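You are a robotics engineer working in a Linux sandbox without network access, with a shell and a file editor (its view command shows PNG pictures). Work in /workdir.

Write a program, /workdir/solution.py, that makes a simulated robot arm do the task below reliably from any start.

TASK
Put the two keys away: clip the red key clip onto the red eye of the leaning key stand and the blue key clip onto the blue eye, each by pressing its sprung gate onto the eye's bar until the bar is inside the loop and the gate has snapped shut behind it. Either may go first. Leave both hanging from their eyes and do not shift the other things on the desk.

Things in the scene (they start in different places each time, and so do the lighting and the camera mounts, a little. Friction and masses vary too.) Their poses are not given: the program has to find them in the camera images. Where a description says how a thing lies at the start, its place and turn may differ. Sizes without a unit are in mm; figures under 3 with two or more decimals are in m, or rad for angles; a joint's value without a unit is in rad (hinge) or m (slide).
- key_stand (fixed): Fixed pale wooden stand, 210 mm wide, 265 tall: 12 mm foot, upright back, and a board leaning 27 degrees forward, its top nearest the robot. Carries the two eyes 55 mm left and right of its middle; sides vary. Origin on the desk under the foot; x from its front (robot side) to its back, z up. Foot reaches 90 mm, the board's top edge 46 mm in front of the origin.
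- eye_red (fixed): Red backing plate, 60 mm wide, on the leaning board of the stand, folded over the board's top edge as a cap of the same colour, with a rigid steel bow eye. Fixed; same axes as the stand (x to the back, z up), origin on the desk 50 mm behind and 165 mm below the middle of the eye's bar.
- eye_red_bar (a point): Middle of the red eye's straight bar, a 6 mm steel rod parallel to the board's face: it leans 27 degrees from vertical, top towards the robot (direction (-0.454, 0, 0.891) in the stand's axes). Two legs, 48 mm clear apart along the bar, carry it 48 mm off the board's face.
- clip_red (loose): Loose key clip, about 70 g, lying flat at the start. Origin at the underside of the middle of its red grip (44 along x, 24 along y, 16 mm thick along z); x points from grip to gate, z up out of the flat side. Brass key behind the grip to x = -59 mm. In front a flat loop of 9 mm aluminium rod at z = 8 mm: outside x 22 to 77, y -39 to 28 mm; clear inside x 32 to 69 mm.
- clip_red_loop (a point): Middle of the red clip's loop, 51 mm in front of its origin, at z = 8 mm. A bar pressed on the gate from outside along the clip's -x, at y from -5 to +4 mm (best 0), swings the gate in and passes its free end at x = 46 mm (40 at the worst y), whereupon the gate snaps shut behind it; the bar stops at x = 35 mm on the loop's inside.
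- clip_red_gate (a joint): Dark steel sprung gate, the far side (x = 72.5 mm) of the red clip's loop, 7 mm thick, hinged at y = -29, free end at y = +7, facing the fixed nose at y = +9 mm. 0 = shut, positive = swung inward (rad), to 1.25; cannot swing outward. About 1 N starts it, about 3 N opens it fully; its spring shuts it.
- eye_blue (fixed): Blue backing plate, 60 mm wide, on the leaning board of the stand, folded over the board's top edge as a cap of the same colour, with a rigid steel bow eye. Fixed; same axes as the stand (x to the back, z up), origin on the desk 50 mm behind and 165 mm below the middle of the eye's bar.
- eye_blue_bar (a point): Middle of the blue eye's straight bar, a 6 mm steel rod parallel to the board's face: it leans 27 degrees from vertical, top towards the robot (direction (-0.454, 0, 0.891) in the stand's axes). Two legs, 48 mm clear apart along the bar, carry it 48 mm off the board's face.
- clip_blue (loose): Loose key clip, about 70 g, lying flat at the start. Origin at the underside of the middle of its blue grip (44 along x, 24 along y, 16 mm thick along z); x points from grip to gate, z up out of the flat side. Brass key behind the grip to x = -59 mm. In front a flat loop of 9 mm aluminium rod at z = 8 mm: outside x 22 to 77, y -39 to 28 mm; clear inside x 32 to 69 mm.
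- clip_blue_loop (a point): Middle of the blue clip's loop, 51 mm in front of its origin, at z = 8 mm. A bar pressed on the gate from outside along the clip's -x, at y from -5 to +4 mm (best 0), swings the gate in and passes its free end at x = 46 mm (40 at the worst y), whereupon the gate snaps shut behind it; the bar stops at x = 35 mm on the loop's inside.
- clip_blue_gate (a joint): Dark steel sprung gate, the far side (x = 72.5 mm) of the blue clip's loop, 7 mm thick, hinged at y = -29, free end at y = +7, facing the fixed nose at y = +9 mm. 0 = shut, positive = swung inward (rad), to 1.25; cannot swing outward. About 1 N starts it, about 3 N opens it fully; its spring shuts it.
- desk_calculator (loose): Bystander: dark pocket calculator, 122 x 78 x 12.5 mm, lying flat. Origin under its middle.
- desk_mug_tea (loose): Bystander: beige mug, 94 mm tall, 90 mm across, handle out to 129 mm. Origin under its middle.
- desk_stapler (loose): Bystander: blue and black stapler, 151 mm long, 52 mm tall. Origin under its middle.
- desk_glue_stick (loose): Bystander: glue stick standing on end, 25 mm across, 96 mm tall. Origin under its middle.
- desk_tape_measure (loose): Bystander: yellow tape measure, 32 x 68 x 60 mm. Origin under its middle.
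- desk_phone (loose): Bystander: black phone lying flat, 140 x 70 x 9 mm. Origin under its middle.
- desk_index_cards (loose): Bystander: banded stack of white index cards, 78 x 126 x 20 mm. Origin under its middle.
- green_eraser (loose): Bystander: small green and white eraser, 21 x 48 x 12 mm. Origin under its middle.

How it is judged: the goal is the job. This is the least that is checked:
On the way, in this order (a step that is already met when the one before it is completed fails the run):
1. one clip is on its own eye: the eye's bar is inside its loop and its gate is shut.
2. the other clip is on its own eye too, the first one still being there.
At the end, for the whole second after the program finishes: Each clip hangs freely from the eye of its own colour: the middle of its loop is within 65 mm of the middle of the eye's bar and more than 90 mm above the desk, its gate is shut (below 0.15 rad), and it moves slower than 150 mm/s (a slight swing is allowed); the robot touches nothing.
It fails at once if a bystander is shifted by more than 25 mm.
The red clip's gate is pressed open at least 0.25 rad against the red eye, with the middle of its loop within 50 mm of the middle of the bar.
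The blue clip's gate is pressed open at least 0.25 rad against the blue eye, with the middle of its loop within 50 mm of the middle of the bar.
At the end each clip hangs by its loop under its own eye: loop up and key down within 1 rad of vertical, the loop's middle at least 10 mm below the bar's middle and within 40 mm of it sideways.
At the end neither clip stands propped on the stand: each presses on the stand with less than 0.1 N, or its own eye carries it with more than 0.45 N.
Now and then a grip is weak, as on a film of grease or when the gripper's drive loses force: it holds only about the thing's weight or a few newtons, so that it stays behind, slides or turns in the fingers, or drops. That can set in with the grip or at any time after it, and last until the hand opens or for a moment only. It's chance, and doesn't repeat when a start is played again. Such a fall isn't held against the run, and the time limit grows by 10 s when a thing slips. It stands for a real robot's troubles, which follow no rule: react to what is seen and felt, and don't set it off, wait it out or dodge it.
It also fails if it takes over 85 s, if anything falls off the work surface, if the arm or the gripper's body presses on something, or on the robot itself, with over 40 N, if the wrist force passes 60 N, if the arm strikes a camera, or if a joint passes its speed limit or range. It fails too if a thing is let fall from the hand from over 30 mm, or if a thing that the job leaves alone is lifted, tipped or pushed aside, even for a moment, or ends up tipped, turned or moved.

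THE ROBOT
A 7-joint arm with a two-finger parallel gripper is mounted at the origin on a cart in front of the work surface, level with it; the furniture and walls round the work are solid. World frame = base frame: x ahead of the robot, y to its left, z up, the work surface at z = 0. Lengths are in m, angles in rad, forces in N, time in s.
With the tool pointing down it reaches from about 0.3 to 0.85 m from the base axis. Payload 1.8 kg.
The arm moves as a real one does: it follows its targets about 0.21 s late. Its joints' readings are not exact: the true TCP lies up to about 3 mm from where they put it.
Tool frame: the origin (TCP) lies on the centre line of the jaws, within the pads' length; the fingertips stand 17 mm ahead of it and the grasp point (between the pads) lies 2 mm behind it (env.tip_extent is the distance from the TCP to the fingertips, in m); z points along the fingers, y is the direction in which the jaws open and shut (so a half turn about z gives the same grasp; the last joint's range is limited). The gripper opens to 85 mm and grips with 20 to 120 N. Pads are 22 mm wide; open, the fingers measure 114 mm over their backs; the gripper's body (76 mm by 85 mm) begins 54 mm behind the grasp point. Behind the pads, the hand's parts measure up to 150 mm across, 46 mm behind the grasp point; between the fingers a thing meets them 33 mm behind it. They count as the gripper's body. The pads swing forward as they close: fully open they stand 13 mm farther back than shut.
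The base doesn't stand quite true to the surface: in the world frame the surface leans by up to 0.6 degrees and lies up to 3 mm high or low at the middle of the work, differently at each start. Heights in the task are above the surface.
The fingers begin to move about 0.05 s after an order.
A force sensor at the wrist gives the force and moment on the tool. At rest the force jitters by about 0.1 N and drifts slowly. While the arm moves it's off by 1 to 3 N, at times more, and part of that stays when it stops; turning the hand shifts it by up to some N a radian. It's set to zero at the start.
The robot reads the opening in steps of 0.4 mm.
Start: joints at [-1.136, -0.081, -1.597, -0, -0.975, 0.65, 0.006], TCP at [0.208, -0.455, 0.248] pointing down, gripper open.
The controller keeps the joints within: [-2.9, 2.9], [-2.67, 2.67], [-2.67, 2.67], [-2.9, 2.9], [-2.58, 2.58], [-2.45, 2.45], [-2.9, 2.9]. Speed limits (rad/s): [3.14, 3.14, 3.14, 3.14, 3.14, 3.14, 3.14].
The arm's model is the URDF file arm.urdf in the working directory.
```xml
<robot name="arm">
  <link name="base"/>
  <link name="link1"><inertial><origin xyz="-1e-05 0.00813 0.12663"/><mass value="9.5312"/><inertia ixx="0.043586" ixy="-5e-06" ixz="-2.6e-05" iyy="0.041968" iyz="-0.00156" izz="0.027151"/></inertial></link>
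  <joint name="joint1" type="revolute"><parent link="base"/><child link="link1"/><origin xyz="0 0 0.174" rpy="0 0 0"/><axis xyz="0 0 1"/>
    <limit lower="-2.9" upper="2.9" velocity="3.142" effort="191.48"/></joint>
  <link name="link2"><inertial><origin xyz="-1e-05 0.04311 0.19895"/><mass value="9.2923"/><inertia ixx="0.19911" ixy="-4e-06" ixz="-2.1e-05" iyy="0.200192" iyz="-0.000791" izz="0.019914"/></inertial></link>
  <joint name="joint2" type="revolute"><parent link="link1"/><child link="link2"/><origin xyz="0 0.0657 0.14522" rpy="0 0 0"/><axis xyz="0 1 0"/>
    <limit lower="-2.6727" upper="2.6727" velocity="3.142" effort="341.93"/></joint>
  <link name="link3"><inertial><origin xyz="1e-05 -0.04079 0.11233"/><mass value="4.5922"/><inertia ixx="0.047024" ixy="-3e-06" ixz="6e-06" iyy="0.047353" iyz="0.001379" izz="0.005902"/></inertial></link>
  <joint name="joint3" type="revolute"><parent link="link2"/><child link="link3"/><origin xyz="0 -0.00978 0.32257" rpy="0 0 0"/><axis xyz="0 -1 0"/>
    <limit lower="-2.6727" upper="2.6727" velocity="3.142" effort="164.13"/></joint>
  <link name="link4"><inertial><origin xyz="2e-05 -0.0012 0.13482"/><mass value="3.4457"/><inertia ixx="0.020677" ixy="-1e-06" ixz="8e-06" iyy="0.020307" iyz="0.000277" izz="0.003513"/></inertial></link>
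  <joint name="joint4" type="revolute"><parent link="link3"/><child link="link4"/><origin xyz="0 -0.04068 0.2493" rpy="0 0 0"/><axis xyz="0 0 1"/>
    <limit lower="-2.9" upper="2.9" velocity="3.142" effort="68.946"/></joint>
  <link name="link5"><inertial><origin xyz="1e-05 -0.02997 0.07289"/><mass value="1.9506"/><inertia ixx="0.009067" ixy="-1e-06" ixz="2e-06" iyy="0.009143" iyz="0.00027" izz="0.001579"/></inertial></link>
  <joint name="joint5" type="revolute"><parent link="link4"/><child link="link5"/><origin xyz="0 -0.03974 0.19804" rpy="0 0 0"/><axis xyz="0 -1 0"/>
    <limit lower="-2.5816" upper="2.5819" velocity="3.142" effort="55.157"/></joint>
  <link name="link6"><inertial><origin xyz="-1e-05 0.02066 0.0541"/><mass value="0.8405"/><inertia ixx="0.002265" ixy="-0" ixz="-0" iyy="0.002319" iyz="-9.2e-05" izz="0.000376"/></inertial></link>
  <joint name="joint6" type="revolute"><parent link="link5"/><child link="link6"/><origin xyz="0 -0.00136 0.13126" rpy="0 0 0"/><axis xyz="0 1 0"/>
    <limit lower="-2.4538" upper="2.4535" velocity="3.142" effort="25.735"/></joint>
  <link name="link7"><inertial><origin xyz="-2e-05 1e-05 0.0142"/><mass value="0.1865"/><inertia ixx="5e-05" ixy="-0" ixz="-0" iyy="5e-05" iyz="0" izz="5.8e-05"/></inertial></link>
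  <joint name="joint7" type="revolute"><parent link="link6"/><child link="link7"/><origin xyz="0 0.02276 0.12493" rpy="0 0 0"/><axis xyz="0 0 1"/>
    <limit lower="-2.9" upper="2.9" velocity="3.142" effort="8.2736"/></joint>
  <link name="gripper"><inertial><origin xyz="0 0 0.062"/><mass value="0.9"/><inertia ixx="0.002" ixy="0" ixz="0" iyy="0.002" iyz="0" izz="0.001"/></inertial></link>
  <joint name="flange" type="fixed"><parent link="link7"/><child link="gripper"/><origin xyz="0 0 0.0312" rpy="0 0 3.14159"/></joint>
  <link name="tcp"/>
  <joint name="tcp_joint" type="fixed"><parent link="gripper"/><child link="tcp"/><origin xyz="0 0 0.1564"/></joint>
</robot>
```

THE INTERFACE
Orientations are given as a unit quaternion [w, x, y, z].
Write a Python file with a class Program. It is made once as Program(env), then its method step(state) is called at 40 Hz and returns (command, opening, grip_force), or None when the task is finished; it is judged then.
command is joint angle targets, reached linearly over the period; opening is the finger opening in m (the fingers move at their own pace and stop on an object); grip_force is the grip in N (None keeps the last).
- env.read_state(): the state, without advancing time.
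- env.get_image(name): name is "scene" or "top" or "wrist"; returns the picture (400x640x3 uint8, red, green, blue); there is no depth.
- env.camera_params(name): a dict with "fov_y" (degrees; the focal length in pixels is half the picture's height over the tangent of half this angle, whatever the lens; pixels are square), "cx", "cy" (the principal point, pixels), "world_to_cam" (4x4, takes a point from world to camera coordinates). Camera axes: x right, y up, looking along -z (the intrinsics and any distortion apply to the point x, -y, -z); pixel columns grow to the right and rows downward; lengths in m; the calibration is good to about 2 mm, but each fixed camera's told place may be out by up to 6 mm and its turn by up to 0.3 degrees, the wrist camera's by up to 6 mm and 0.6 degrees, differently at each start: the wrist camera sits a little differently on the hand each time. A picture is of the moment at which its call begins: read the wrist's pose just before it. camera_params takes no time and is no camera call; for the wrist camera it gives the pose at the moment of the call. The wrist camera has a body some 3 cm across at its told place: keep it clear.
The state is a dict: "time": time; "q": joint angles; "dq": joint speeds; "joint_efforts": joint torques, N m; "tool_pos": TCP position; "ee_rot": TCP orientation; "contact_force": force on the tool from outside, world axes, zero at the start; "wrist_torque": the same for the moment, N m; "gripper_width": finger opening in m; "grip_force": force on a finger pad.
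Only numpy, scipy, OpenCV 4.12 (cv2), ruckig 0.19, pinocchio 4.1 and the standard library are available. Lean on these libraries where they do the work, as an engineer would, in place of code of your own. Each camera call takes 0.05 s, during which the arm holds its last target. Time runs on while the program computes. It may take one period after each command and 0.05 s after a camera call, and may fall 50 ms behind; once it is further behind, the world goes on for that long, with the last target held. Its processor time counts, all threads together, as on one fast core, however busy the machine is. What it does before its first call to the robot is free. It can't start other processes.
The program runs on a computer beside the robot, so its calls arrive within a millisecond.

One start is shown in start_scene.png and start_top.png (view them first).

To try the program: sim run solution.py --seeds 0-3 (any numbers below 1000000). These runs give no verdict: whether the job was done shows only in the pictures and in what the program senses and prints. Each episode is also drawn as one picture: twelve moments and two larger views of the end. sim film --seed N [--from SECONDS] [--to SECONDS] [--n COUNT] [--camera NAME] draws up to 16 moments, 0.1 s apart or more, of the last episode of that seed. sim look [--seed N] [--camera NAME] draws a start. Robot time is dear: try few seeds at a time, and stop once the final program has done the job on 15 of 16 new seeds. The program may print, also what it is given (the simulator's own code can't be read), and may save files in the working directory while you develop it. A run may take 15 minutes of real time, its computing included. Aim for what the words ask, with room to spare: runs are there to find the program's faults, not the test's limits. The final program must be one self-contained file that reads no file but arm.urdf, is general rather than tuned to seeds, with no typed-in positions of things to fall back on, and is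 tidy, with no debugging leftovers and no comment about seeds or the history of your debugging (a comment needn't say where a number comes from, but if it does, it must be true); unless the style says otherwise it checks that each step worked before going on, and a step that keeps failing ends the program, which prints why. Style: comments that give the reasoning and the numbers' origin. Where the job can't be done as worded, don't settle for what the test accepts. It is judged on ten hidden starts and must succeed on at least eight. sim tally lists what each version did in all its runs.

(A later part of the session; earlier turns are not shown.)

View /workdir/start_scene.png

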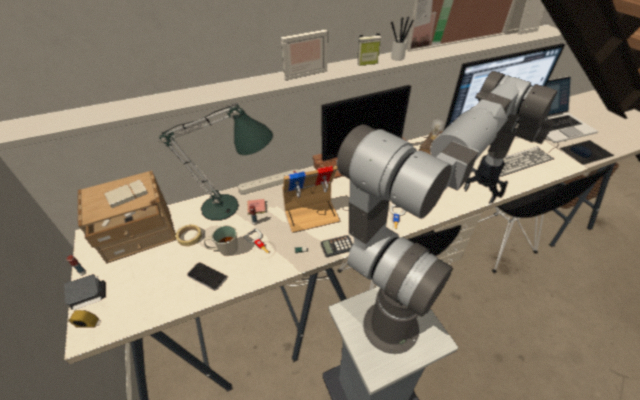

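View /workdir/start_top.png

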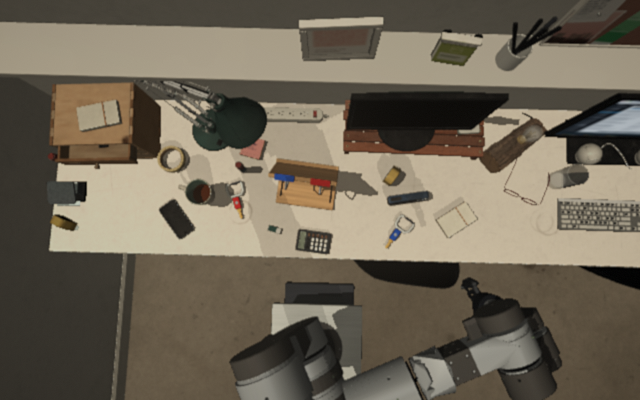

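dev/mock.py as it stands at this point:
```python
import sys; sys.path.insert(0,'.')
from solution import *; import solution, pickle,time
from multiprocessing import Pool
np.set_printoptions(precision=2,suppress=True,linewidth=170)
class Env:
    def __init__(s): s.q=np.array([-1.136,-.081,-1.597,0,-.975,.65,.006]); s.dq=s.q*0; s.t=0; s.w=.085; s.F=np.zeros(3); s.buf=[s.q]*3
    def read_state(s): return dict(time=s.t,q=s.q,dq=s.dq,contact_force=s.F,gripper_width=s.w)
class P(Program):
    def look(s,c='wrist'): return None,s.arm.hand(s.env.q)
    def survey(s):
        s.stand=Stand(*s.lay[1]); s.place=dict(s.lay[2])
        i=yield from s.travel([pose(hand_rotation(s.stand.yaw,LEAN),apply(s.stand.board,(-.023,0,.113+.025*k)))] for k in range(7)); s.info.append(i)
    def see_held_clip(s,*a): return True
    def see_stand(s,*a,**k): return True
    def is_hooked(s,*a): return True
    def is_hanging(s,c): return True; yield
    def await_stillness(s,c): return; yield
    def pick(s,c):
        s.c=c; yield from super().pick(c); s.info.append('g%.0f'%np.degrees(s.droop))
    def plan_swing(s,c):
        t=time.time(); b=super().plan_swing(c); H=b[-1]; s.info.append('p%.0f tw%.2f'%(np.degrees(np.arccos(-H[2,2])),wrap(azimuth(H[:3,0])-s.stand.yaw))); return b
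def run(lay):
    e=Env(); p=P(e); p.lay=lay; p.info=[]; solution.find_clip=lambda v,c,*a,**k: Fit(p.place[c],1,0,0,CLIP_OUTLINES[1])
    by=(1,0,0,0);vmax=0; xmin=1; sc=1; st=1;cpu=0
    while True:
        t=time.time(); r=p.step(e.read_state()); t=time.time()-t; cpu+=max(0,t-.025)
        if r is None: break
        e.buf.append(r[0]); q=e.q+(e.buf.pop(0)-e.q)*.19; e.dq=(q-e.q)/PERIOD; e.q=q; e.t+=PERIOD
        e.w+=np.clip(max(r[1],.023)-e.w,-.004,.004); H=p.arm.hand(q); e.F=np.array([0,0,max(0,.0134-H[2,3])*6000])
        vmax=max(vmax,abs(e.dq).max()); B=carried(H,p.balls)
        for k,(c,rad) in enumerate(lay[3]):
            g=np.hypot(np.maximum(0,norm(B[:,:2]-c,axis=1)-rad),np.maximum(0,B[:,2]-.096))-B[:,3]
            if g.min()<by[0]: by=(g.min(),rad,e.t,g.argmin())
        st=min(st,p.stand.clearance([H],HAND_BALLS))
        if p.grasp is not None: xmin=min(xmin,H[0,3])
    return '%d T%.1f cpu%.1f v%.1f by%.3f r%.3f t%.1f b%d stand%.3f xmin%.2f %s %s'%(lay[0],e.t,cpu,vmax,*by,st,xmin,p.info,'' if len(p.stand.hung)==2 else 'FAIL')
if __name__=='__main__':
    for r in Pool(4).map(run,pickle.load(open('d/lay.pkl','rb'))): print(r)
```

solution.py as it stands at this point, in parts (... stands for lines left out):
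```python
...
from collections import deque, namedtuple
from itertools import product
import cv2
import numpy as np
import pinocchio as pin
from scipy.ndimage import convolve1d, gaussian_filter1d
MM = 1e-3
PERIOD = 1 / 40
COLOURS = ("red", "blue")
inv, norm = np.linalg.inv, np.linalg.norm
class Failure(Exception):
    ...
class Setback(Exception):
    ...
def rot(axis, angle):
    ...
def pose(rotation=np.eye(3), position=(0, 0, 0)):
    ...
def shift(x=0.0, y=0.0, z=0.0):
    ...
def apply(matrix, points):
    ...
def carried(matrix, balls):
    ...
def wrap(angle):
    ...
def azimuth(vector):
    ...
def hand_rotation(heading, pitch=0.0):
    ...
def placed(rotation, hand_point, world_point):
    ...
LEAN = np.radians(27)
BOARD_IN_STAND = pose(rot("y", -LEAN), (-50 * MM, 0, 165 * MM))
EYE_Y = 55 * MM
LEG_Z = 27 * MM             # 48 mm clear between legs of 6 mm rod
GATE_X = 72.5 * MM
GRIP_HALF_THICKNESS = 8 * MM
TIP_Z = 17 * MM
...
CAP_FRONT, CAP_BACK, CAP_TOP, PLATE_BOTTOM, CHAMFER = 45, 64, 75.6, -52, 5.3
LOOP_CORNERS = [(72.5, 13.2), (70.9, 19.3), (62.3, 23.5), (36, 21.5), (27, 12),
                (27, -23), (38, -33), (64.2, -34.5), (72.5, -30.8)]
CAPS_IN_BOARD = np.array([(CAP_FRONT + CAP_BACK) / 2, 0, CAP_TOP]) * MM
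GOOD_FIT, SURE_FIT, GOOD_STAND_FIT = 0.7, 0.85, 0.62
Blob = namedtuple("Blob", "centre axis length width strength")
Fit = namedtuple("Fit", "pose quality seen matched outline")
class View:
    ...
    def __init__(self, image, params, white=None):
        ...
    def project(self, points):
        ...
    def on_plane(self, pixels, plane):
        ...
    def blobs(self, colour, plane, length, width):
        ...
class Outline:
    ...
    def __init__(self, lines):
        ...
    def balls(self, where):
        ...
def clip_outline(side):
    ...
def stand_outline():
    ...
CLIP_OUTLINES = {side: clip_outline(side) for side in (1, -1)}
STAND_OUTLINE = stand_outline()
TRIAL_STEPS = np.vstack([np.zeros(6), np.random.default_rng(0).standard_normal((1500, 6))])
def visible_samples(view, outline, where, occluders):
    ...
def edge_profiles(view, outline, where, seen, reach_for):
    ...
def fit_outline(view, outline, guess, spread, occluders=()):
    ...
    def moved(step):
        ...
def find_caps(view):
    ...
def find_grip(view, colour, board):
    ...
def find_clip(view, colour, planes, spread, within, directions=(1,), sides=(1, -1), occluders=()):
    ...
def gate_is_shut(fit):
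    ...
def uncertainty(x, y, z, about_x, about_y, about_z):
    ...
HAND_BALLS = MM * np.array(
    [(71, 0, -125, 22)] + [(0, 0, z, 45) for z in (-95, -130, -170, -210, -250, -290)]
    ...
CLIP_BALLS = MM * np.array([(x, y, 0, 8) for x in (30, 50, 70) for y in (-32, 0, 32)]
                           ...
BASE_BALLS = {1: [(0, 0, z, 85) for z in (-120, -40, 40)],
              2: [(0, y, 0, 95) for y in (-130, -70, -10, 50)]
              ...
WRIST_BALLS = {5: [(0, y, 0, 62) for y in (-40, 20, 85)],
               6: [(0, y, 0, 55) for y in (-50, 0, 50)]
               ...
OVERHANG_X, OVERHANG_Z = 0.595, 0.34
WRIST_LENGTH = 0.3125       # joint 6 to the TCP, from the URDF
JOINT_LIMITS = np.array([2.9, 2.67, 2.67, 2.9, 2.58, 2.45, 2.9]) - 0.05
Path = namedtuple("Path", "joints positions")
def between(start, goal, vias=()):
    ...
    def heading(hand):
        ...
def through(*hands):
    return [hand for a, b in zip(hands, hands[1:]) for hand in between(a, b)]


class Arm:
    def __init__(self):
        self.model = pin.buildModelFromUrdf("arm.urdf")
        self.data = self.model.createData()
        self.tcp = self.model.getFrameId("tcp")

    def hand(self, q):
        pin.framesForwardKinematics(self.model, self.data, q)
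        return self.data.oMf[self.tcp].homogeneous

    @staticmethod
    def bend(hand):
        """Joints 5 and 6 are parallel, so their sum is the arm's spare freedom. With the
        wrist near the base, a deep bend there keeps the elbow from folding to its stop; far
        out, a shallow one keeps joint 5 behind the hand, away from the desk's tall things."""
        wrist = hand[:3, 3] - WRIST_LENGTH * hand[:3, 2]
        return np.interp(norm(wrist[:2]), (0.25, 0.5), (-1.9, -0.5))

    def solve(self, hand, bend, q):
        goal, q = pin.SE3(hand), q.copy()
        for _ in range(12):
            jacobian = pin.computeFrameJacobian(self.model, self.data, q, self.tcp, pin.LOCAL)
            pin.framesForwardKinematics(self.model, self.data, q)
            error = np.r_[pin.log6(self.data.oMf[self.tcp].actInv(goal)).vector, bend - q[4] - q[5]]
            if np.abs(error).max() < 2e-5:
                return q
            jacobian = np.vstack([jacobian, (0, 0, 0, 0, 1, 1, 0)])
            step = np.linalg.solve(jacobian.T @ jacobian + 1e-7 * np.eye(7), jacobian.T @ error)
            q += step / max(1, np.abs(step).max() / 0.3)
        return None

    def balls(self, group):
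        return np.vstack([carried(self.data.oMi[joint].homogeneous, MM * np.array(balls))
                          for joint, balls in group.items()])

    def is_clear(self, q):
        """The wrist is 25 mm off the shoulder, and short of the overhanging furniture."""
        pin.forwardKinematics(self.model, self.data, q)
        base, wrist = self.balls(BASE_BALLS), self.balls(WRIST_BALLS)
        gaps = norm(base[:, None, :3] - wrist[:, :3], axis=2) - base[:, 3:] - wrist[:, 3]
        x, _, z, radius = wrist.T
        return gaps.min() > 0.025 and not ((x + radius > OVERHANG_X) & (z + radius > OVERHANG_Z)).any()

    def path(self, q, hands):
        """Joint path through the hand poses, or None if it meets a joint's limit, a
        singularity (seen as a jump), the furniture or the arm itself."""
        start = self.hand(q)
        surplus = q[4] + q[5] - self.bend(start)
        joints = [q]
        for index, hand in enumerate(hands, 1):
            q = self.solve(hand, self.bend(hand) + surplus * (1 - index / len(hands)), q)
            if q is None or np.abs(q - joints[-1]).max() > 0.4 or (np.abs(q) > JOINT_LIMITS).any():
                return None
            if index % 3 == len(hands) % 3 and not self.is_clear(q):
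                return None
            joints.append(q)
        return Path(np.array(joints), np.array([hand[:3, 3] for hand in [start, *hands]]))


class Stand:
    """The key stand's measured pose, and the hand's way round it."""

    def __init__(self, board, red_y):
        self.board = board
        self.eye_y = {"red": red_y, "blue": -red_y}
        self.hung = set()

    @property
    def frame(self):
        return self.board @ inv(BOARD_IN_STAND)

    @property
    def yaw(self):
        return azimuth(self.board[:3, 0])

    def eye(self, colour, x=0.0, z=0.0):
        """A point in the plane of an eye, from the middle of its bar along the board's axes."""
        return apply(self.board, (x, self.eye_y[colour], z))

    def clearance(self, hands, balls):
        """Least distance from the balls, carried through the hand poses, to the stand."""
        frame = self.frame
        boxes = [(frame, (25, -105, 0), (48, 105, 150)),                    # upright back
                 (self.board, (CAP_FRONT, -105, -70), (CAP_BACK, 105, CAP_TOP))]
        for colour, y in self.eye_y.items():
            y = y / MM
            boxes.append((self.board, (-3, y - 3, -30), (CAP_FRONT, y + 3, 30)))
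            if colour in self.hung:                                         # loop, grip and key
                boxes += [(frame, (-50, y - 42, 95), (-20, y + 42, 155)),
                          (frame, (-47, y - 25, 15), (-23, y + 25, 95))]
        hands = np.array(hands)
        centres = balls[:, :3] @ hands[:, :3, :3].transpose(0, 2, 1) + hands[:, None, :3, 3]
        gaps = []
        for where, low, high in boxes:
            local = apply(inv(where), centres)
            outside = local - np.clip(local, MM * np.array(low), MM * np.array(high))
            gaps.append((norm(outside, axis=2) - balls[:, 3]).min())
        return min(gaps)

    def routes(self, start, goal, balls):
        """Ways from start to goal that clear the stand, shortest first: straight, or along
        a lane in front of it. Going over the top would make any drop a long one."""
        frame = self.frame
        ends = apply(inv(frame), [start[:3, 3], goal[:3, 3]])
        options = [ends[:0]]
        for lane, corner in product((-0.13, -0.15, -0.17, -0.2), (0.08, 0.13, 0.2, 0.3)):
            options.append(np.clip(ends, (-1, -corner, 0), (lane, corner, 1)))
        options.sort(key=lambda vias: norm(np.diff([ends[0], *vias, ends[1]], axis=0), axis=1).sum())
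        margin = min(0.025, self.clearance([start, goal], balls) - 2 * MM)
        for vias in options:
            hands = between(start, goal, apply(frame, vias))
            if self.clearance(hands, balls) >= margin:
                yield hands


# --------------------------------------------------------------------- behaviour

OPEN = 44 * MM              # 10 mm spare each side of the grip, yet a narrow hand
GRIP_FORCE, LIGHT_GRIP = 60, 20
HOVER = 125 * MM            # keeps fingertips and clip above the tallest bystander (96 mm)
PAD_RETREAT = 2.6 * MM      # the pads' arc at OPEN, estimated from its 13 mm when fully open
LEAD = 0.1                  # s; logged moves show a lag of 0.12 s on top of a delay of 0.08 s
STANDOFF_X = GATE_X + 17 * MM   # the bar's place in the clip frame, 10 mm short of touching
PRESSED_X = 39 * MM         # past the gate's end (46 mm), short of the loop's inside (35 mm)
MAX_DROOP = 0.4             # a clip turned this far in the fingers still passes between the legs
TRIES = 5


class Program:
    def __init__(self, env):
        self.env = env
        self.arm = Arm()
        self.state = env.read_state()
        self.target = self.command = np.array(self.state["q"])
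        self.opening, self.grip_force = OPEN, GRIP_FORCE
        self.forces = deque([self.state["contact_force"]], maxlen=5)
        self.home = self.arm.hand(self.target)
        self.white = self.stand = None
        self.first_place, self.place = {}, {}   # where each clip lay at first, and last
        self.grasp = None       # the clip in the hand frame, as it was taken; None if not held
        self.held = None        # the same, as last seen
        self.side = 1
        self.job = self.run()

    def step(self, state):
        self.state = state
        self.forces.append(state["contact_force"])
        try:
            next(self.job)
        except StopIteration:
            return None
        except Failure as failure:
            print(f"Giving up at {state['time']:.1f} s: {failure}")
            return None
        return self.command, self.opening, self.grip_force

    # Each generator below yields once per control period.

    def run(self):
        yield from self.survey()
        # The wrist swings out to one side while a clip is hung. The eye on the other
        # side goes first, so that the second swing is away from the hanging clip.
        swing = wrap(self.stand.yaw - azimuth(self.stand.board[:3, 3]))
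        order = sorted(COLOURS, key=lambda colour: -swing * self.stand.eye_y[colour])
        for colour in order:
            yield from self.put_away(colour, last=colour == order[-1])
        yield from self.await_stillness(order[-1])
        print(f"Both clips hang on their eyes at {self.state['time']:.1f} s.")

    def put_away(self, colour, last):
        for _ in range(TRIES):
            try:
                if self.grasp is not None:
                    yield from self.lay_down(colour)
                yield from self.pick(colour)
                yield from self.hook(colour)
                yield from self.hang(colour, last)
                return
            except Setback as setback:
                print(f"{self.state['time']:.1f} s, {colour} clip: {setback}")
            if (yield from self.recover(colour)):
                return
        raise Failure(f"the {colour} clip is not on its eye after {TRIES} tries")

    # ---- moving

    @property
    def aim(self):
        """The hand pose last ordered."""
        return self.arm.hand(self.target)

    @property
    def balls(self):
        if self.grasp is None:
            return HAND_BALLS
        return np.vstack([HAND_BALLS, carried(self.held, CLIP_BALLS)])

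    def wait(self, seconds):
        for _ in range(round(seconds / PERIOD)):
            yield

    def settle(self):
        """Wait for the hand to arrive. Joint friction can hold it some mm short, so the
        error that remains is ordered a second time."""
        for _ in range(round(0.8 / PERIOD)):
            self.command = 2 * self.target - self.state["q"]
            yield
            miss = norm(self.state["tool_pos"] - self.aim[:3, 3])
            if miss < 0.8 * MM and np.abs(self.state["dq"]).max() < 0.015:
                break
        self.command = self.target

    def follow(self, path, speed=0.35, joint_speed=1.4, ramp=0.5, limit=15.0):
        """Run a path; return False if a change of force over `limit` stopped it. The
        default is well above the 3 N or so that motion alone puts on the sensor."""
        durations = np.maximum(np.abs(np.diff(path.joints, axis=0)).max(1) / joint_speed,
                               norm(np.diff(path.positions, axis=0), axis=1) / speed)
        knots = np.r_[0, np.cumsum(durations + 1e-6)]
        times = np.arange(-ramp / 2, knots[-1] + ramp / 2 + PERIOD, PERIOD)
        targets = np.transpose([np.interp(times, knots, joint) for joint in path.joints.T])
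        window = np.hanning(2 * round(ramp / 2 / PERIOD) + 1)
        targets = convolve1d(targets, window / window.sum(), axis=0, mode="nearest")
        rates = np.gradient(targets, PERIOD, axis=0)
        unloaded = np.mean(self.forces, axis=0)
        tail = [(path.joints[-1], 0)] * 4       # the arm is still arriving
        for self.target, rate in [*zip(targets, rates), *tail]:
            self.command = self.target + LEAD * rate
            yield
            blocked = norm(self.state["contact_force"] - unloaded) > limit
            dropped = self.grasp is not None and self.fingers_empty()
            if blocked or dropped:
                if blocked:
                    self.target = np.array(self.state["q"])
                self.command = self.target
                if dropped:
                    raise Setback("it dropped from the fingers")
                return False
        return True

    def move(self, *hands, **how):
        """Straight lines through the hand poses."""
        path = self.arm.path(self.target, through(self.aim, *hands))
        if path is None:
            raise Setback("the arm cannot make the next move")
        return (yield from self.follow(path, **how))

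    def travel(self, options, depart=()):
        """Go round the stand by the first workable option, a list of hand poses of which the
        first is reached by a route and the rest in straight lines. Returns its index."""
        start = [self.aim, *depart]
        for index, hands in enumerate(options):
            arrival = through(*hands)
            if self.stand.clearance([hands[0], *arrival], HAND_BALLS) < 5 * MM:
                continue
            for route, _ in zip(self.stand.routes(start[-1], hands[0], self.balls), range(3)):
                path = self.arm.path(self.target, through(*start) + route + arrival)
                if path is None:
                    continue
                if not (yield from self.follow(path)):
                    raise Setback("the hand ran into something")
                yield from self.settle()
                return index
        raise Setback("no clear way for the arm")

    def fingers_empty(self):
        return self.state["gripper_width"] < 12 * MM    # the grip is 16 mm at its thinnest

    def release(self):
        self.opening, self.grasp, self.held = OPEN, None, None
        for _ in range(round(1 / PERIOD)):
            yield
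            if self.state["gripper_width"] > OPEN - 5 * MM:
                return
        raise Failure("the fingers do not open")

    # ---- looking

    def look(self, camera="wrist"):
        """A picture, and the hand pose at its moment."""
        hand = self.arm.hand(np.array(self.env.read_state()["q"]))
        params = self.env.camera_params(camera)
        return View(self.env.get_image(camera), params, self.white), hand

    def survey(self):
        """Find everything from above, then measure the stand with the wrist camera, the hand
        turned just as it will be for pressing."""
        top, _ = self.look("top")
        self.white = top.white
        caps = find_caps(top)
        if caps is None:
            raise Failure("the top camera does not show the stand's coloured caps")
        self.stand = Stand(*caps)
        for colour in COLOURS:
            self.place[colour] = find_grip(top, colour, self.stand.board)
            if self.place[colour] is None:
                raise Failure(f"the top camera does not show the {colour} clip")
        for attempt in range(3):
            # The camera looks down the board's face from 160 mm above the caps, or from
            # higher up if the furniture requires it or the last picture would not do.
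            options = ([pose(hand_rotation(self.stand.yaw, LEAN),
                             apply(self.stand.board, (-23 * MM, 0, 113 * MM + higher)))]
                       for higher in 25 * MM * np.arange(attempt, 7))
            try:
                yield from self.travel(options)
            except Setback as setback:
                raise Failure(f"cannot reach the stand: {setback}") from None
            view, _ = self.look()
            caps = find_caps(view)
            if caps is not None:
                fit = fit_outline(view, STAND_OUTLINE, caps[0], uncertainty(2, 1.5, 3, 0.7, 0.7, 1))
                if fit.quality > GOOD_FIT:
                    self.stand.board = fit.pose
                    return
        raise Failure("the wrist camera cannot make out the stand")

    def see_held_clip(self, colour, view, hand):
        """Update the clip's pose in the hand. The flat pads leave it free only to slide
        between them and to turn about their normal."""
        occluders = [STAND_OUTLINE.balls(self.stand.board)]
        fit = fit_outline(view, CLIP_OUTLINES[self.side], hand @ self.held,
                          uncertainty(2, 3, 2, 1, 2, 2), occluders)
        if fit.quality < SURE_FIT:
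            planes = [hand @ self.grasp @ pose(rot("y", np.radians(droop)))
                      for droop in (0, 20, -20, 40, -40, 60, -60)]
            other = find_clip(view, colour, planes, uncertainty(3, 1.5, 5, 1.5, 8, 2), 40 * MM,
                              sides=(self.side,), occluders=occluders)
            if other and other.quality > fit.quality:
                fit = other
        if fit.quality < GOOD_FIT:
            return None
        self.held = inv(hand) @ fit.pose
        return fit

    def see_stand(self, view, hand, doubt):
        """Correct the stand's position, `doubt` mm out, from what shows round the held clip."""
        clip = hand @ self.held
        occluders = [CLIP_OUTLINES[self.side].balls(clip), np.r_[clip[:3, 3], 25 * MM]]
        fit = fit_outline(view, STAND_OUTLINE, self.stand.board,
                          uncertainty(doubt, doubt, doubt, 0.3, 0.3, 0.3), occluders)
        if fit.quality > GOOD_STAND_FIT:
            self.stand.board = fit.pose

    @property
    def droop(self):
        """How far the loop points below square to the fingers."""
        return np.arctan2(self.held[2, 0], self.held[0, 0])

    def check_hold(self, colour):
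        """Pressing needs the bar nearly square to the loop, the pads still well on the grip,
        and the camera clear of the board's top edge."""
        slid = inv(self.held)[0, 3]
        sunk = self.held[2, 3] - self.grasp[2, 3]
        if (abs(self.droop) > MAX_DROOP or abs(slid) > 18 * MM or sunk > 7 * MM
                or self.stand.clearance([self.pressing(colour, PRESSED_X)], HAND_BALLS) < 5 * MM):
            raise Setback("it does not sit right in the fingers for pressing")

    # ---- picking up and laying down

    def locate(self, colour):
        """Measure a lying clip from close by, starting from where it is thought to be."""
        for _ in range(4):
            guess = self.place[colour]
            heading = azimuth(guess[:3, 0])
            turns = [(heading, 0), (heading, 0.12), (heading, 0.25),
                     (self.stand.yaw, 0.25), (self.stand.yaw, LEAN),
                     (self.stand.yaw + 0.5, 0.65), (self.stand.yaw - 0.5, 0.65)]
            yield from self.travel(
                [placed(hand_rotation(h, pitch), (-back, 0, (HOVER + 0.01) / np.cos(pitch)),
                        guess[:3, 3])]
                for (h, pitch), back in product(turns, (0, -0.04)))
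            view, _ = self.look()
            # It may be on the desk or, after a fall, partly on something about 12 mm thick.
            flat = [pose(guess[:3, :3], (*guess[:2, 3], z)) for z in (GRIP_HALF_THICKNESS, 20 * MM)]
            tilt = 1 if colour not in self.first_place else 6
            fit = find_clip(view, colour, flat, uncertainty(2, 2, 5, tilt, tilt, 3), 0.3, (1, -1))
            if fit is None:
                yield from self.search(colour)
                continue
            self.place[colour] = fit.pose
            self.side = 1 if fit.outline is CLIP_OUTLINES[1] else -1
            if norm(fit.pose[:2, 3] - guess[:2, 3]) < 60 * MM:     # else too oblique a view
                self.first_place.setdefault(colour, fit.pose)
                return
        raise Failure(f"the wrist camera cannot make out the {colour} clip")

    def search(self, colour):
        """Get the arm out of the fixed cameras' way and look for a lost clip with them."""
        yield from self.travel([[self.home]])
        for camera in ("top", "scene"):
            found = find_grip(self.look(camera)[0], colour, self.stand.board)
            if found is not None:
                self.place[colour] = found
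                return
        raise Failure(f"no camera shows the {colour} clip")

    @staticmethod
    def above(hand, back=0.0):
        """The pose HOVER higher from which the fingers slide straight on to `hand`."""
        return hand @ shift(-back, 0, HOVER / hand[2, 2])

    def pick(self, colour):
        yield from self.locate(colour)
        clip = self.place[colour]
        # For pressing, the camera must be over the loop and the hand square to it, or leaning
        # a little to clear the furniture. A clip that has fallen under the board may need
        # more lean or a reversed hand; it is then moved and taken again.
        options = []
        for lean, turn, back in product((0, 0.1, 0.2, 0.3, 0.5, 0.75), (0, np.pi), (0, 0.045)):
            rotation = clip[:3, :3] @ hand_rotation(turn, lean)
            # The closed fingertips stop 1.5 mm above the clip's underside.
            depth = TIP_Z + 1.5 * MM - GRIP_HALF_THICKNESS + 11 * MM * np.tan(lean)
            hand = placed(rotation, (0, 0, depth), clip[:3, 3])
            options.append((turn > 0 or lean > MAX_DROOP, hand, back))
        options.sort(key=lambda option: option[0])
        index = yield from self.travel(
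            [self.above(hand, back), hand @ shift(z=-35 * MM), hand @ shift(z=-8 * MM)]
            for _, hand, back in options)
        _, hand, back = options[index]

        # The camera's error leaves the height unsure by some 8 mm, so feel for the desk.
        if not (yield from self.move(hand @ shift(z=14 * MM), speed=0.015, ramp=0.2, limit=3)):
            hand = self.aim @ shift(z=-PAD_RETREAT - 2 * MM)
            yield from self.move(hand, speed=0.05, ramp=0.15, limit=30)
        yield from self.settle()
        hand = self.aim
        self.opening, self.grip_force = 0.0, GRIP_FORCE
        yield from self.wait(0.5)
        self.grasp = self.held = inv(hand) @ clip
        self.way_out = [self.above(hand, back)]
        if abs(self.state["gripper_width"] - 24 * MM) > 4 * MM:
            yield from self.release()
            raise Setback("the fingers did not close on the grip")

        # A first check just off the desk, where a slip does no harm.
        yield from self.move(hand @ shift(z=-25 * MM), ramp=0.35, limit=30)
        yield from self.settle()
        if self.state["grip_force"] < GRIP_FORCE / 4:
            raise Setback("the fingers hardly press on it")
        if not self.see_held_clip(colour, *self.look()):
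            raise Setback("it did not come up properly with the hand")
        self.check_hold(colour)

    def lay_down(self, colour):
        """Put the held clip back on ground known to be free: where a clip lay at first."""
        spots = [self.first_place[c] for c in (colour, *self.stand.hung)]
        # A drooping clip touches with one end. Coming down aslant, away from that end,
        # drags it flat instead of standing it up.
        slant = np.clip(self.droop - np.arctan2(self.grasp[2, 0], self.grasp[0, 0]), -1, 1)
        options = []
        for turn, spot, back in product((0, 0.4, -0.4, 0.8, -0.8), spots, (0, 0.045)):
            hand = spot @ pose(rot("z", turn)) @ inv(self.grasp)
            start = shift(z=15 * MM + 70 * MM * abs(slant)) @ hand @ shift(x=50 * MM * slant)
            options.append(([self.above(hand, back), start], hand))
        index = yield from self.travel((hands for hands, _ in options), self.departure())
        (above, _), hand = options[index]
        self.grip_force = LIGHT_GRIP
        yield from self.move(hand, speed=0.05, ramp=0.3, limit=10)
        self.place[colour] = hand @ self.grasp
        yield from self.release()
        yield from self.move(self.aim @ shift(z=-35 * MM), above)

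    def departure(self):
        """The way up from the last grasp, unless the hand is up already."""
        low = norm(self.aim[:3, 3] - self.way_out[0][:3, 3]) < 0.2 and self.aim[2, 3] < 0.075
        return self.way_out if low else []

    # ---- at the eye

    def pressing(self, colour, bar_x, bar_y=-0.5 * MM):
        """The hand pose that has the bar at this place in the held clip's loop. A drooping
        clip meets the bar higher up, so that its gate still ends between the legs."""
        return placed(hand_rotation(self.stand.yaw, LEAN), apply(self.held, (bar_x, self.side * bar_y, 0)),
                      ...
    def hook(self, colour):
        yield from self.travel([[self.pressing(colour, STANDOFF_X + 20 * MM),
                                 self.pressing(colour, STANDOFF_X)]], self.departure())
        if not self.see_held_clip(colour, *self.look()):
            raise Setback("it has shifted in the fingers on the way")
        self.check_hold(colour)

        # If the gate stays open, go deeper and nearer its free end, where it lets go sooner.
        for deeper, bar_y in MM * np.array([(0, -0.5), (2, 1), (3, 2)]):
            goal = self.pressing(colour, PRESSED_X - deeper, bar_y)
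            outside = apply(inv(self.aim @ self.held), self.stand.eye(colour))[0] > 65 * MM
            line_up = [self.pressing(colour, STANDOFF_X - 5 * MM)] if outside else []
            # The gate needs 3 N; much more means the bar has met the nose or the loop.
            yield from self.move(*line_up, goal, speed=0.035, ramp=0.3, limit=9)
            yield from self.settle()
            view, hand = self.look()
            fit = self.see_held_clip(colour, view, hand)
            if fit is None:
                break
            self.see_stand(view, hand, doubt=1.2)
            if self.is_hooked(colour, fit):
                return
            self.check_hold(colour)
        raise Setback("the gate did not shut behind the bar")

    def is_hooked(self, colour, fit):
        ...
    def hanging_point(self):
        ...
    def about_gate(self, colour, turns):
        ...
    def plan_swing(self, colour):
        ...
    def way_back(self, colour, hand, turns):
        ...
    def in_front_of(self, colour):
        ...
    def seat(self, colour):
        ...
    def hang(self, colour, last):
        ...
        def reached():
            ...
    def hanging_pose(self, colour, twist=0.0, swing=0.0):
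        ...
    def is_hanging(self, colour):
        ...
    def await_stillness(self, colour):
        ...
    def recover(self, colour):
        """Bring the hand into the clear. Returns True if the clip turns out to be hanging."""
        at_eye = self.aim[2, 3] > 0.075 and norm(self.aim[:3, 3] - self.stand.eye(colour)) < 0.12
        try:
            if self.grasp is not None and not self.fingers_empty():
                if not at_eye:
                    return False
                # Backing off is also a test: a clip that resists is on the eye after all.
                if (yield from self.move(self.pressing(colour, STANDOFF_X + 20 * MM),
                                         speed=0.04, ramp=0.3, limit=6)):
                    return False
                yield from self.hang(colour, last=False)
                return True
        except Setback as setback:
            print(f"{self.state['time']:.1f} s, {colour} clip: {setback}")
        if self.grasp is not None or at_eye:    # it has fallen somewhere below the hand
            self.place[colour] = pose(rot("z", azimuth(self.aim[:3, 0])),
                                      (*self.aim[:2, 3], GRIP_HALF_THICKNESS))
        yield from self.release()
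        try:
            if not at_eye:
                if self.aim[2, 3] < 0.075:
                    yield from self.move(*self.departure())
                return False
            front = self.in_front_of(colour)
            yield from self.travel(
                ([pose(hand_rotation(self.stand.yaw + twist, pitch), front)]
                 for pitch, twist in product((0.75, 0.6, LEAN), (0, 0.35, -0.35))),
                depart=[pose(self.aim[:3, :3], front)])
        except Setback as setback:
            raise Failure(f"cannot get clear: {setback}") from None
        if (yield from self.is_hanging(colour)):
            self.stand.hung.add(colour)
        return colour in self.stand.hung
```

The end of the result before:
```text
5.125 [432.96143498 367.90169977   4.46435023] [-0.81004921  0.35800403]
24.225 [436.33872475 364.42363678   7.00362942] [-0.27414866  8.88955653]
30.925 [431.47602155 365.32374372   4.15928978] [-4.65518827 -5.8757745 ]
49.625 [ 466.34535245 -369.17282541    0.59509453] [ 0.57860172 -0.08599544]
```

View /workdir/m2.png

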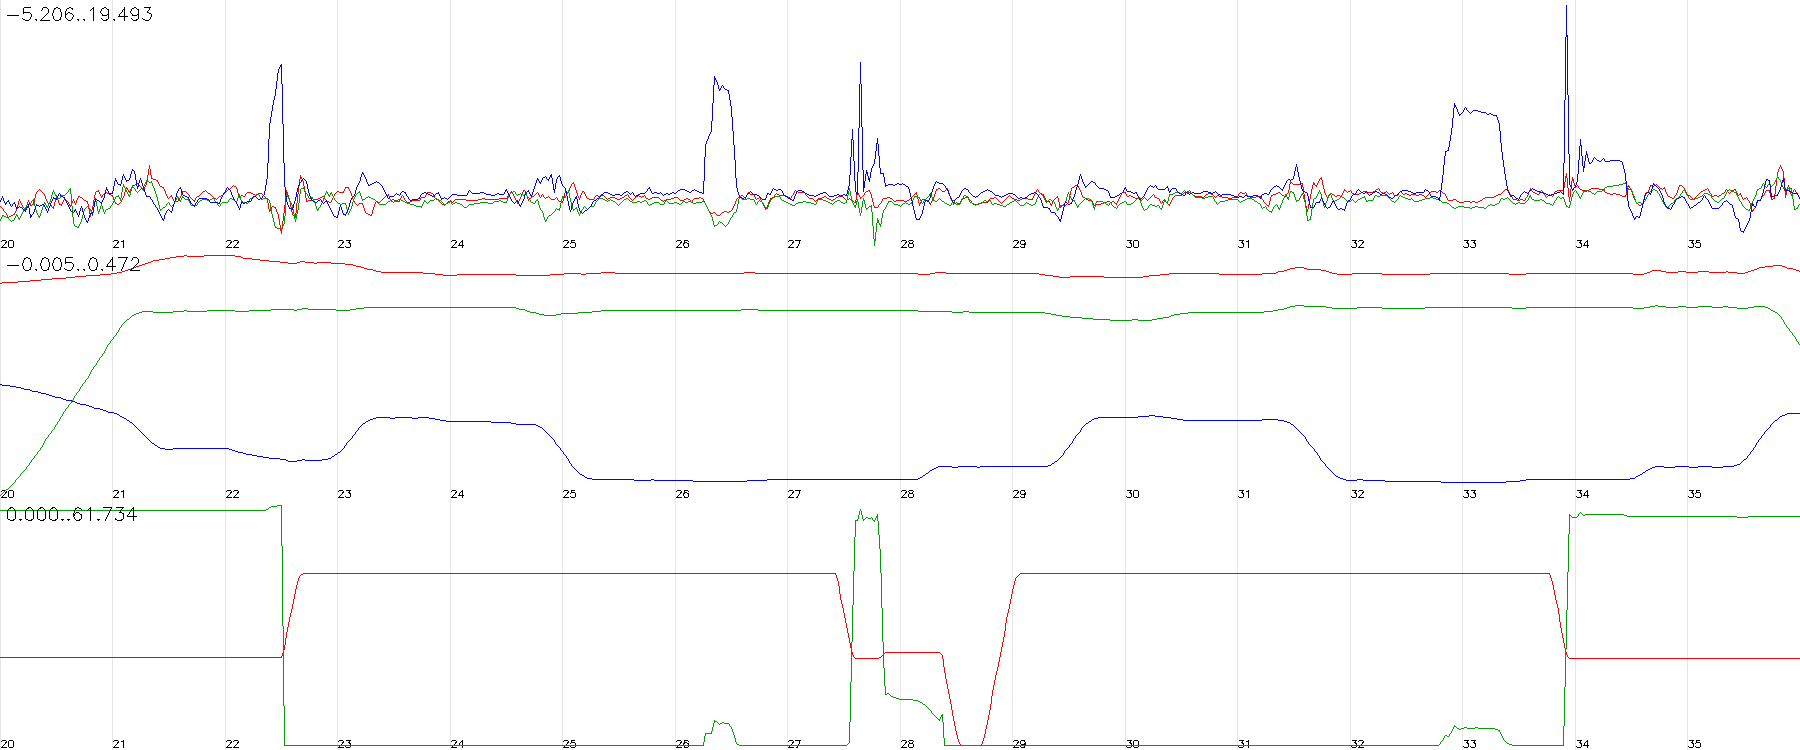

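```bash
cd /workdir; python3 - <<'E'
exec(open('dev/ed.py').read())
span("    def lay_down(self","    def departure(",'''    def lay_down(self, colour):
        """Put the held clip back on ground known to be free: where a clip lay at first.
        The hand leans so that a drooping clip comes down level, or as nearly as the arm
        allows. It leans little towards its camera, which would come down among the mugs."""
        spots = [self.first_place[c] for c in (colour, *self.stand.hung)]
        options = []
        for turn, most, spot, back in product((0, 0.4, -0.4, 0.8, -0.8), (0.8, 0.55), spots, (0, 0.045)):
            place = spot @ pose(rot("z", turn))
            hand = place @ inv(self.held)
            lean = np.arcsin(hand[2, 0])
            excess = lean - np.clip(lean, -0.3, most)
            hand = hand @ pose(rot("y", -excess))
            near = shift(z=15 * MM + GATE_X * abs(np.sin(excess))) @ hand
            options.append((shift(z=HOVER) @ hand @ shift(-back), near, hand, place))
        index = yield from self.travel((option[:2] for option in options), self.departure())
        above, _, hand, self.place[colour] = options[index]
        self.way_out = [shift(z=35 * MM) @ hand, above]
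        # 15 N is enough to turn a clip in weak fingers, but not in firm ones.
        yield from self.move(hand, speed=0.03, ramp=0.3)
        yield from self.release()
        yield from self.move(*self.way_out, limit=30)

''')
rep("which would come down among the mugs","which would then come down among the bystanders")
span("    def departure(","    # ---- at the eye",'''    def departure(self):
        """The way up from the desk, unless the hand is up already."""
        return self.way_out if self.aim[2, 3] < LOW else []

''')
rep("self.aim[2, 3] > 0.075","self.aim[2, 3] > LOW")
rep('''                if self.aim[2, 3] < 0.075:
                    yield from self.move(*self.departure())
''','''                if self.departure():
                    yield from self.move(*self.departure(), limit=30)
''')
rep("GRIP_FORCE, LIGHT_GRIP = 60, 20","GRIP_FORCE = 60")
rep("PAD_RETREAT =","LOW = 75 * MM               # the TCP is below this only to pick up or lay down\nPAD_RETREAT =")
rep("self.opening, self.grip_force = OPEN, GRIP_FORCE","self.opening = OPEN")
rep("self.opening, self.grip_force = 0.0, GRIP_FORCE","self.opening = 0.0")
rep("self.command, self.opening, self.grip_force","self.command, self.opening, GRIP_FORCE")
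rep("        self.side = 1\n","        self.side = 1           # -1 if it has turned over\n        self.way_out = []       # hand poses leading up from the last visit to the desk\n")
rep("            rotation = clip[:3, :3] @ hand_rotation(turn, lean)\n","            rotation = hand_rotation(azimuth(clip[:3, 0]) + turn, lean)\n")
rep('''        self.grasp = self.held = inv(hand) @ clip
        self.way_out = [self.above(hand, back)]
''','''        # Closing squares the clip to the pads, leaving only its turn about their normal.
        seen = inv(hand) @ clip
        rotation = rot("y", np.arctan2(seen[2, 2], seen[0, 2]) * -1 - np.pi / 2) @ hand_rotation(0)
        self.grasp = self.held = pose(rotation, seen[:3, 3])
''')
span("        # Closing squares the clip","        if abs(self.state[\"gripper_width\"]",'''        # Closing squares the clip to the pads, leaving only its turn about their normal.
        seen = inv(hand) @ clip
        length, across = seen[:3, 0] * (1, 0, 1), np.array([0, np.sign(seen[1, 1]), 0])
        length /= norm(length)
        self.grasp = self.held = pose(np.c_[length, across, np.cross(length, across)], seen[:3, 3])
''')
rep("        _, hand, back = options[index]\n","        _, hand, back = options[index]\n        self.way_out = [self.above(hand, back)]\n")
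rep("for droop in (0, 20, -20, 40, -40, 60, -60)]","for droop in (0, 15, 30, 45, -15, -30)]")
rep("""        between them and to turn about their normal.\"\"\"""","""        between them and to turn about their normal, until its key or loop meets the palm.\"\"\"""")
rep("uncertainty(doubt, doubt, doubt, 0.3, 0.3, 0.3)","uncertainty(*doubt, 0.3, 0.3, 0.3)")
rep("doubt=1.2)","doubt=(1.2, 3, 1.2))")
rep("doubt=4)","doubt=(4.5, 4.5, 4.5))")
rep("Correct the stand's position, `doubt` mm out, from what shows round the held clip.","Correct the stand's position from what shows round the held clip. `doubt` is\n        how many mm it may be out along the board's axes.")
rep("            flat = [pose(guess[:3, :3], (*guess[:2, 3], z)) for z in (GRIP_HALF_THICKNESS, 20 * MM)]","            flat = [pose(rot(\"z\", heading), (*guess[:2, 3], z)) for z in (GRIP_HALF_THICKNESS, 20 * MM)]")
rep("else 6\n","else 4\n")
save()
E
cat > dev/mock2.py <<'E'
exec(open('dev/mock.py').read().split("if __name__")[0])
MODE=sys.argv[1]
_P=P
class P(_P):
    n=0
    def hook(s,c):
        s.n+=1
        if s.n==int(sys.argv[2]):
            yield from s.travel([[s.pressing(c,STANDOFF_X+.02),s.pressing(c,STANDOFF_X)]],s.departure())
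            if MODE=='droop': s.held=s.grasp@pose(rot('y',float(sys.argv[3]))); raise Setback('inj')
            r=np.random.default_rng(s.lay[0]); x=r.uniform(-.15,-.06); h=r.normal(0,1.0)
            s.grasp=None; s.drop=s.stand.frame@pose(rot('z',h),(x,s.stand.eye_y[c]+r.normal(0,.02),.008+(x>-.09)*.012)); s.place[c]=s.drop; s.info.append('x%.2f h%.1f'%(x,h))
            yield from s.release(); yield from s.move(pose(s.aim[:3,:3],s.in_front_of(c))); yield from s.pick(c)
        yield from super().hook(c)
    def lay_down(s,c):
        yield from super().lay_down(c); s.info.append('L%.2f'%np.arcsin(s.aim[2,0]))
for r in Pool(4).map(run,pickle.load(open('d/lay.pkl','rb'))): print(r)
E
export OMP_NUM_THREADS=1; python3 dev/mock2.py droop 2 0.8 > d/o1; grep -c FAIL d/o1; grep -o "L0...\|L-0..." d/o1 | sort | uniq -c; grep clip: d/o1 | sed 's/.*clip: //' | sort | uniq -c; grep FAIL d/o1|cut -c1-170; python3 dev/mock2.py drop 2 > d/o2; grep -c FAIL d/o2;  grep clip: d/o2 | sed 's/.*clip: //' | sort | uniq -c; grep '^[0-9]* T' d/o2 | cut -d' ' -f1-3,9- | cut -c1-170
```

```text
0
0
multiprocessing.pool.RemoteTraceback: 
"""
Traceback (most recent call last):
  File "<string>", line 26, in run
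  File "/workdir/solution.py", line 582, in step
    next(self.job)
    ~~~~^^^^^^^^^^
  File "/workdir/solution.py", line 593, in run
    yield from self.survey()
  File "<string>", line 12, in survey
  File "/workdir/solution.py", line 694, in travel
    yield from self.settle()
  File "/workdir/solution.py", line 641, in settle
    miss = norm(self.state["tool_pos"] - self.aim[:3, 3])
                ~~~~~~~~~~^^^^^^^^^^^^
KeyError: 'tool_pos'
"""

The above exception was the direct cause of the following exception:

Traceback (most recent call last):
  File "/workdir/dev/mock2.py", line 17, in <module>
    for r in Pool(4).map(run,pickle.load(open('d/lay.pkl','rb'))): print(r)
             ~~~~~~~~~~~^^^^^^^^^^^^^^^^^^^^^^^^^^^^^^^^^^^^^^^^^
KeyError: 'tool_pos'
multiprocessing.pool.RemoteTraceback: 
"""
Traceback (most recent call last):
  File "<string>", line 26, in run
  File "/workdir/solution.py", line 582, in step
    next(self.job)
    ~~~~^^^^^^^^^^
  File "/workdir/solution.py", line 593, in run
    yield from self.survey()
  File "<string>", line 12, in survey
  File "/workdir/solution.py", line 694, in travel
    yield from self.settle()
  File "/workdir/solution.py", line 641, in settle
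    miss = norm(self.state["tool_pos"] - self.aim[:3, 3])
                ~~~~~~~~~~^^^^^^^^^^^^
KeyError: 'tool_pos'
"""

The above exception was the direct cause of the following exception:

Traceback (most recent call last):
  File "/workdir/dev/mock2.py", line 17, in <module>
    for r in Pool(4).map(run,pickle.load(open('d/lay.pkl','rb'))): print(r)
             ~~~~~~~~~~~^^^^^^^^^^^^^^^^^^^^^^^^^^^^^^^^^^^^^^^^^
KeyError: 'tool_pos'
```

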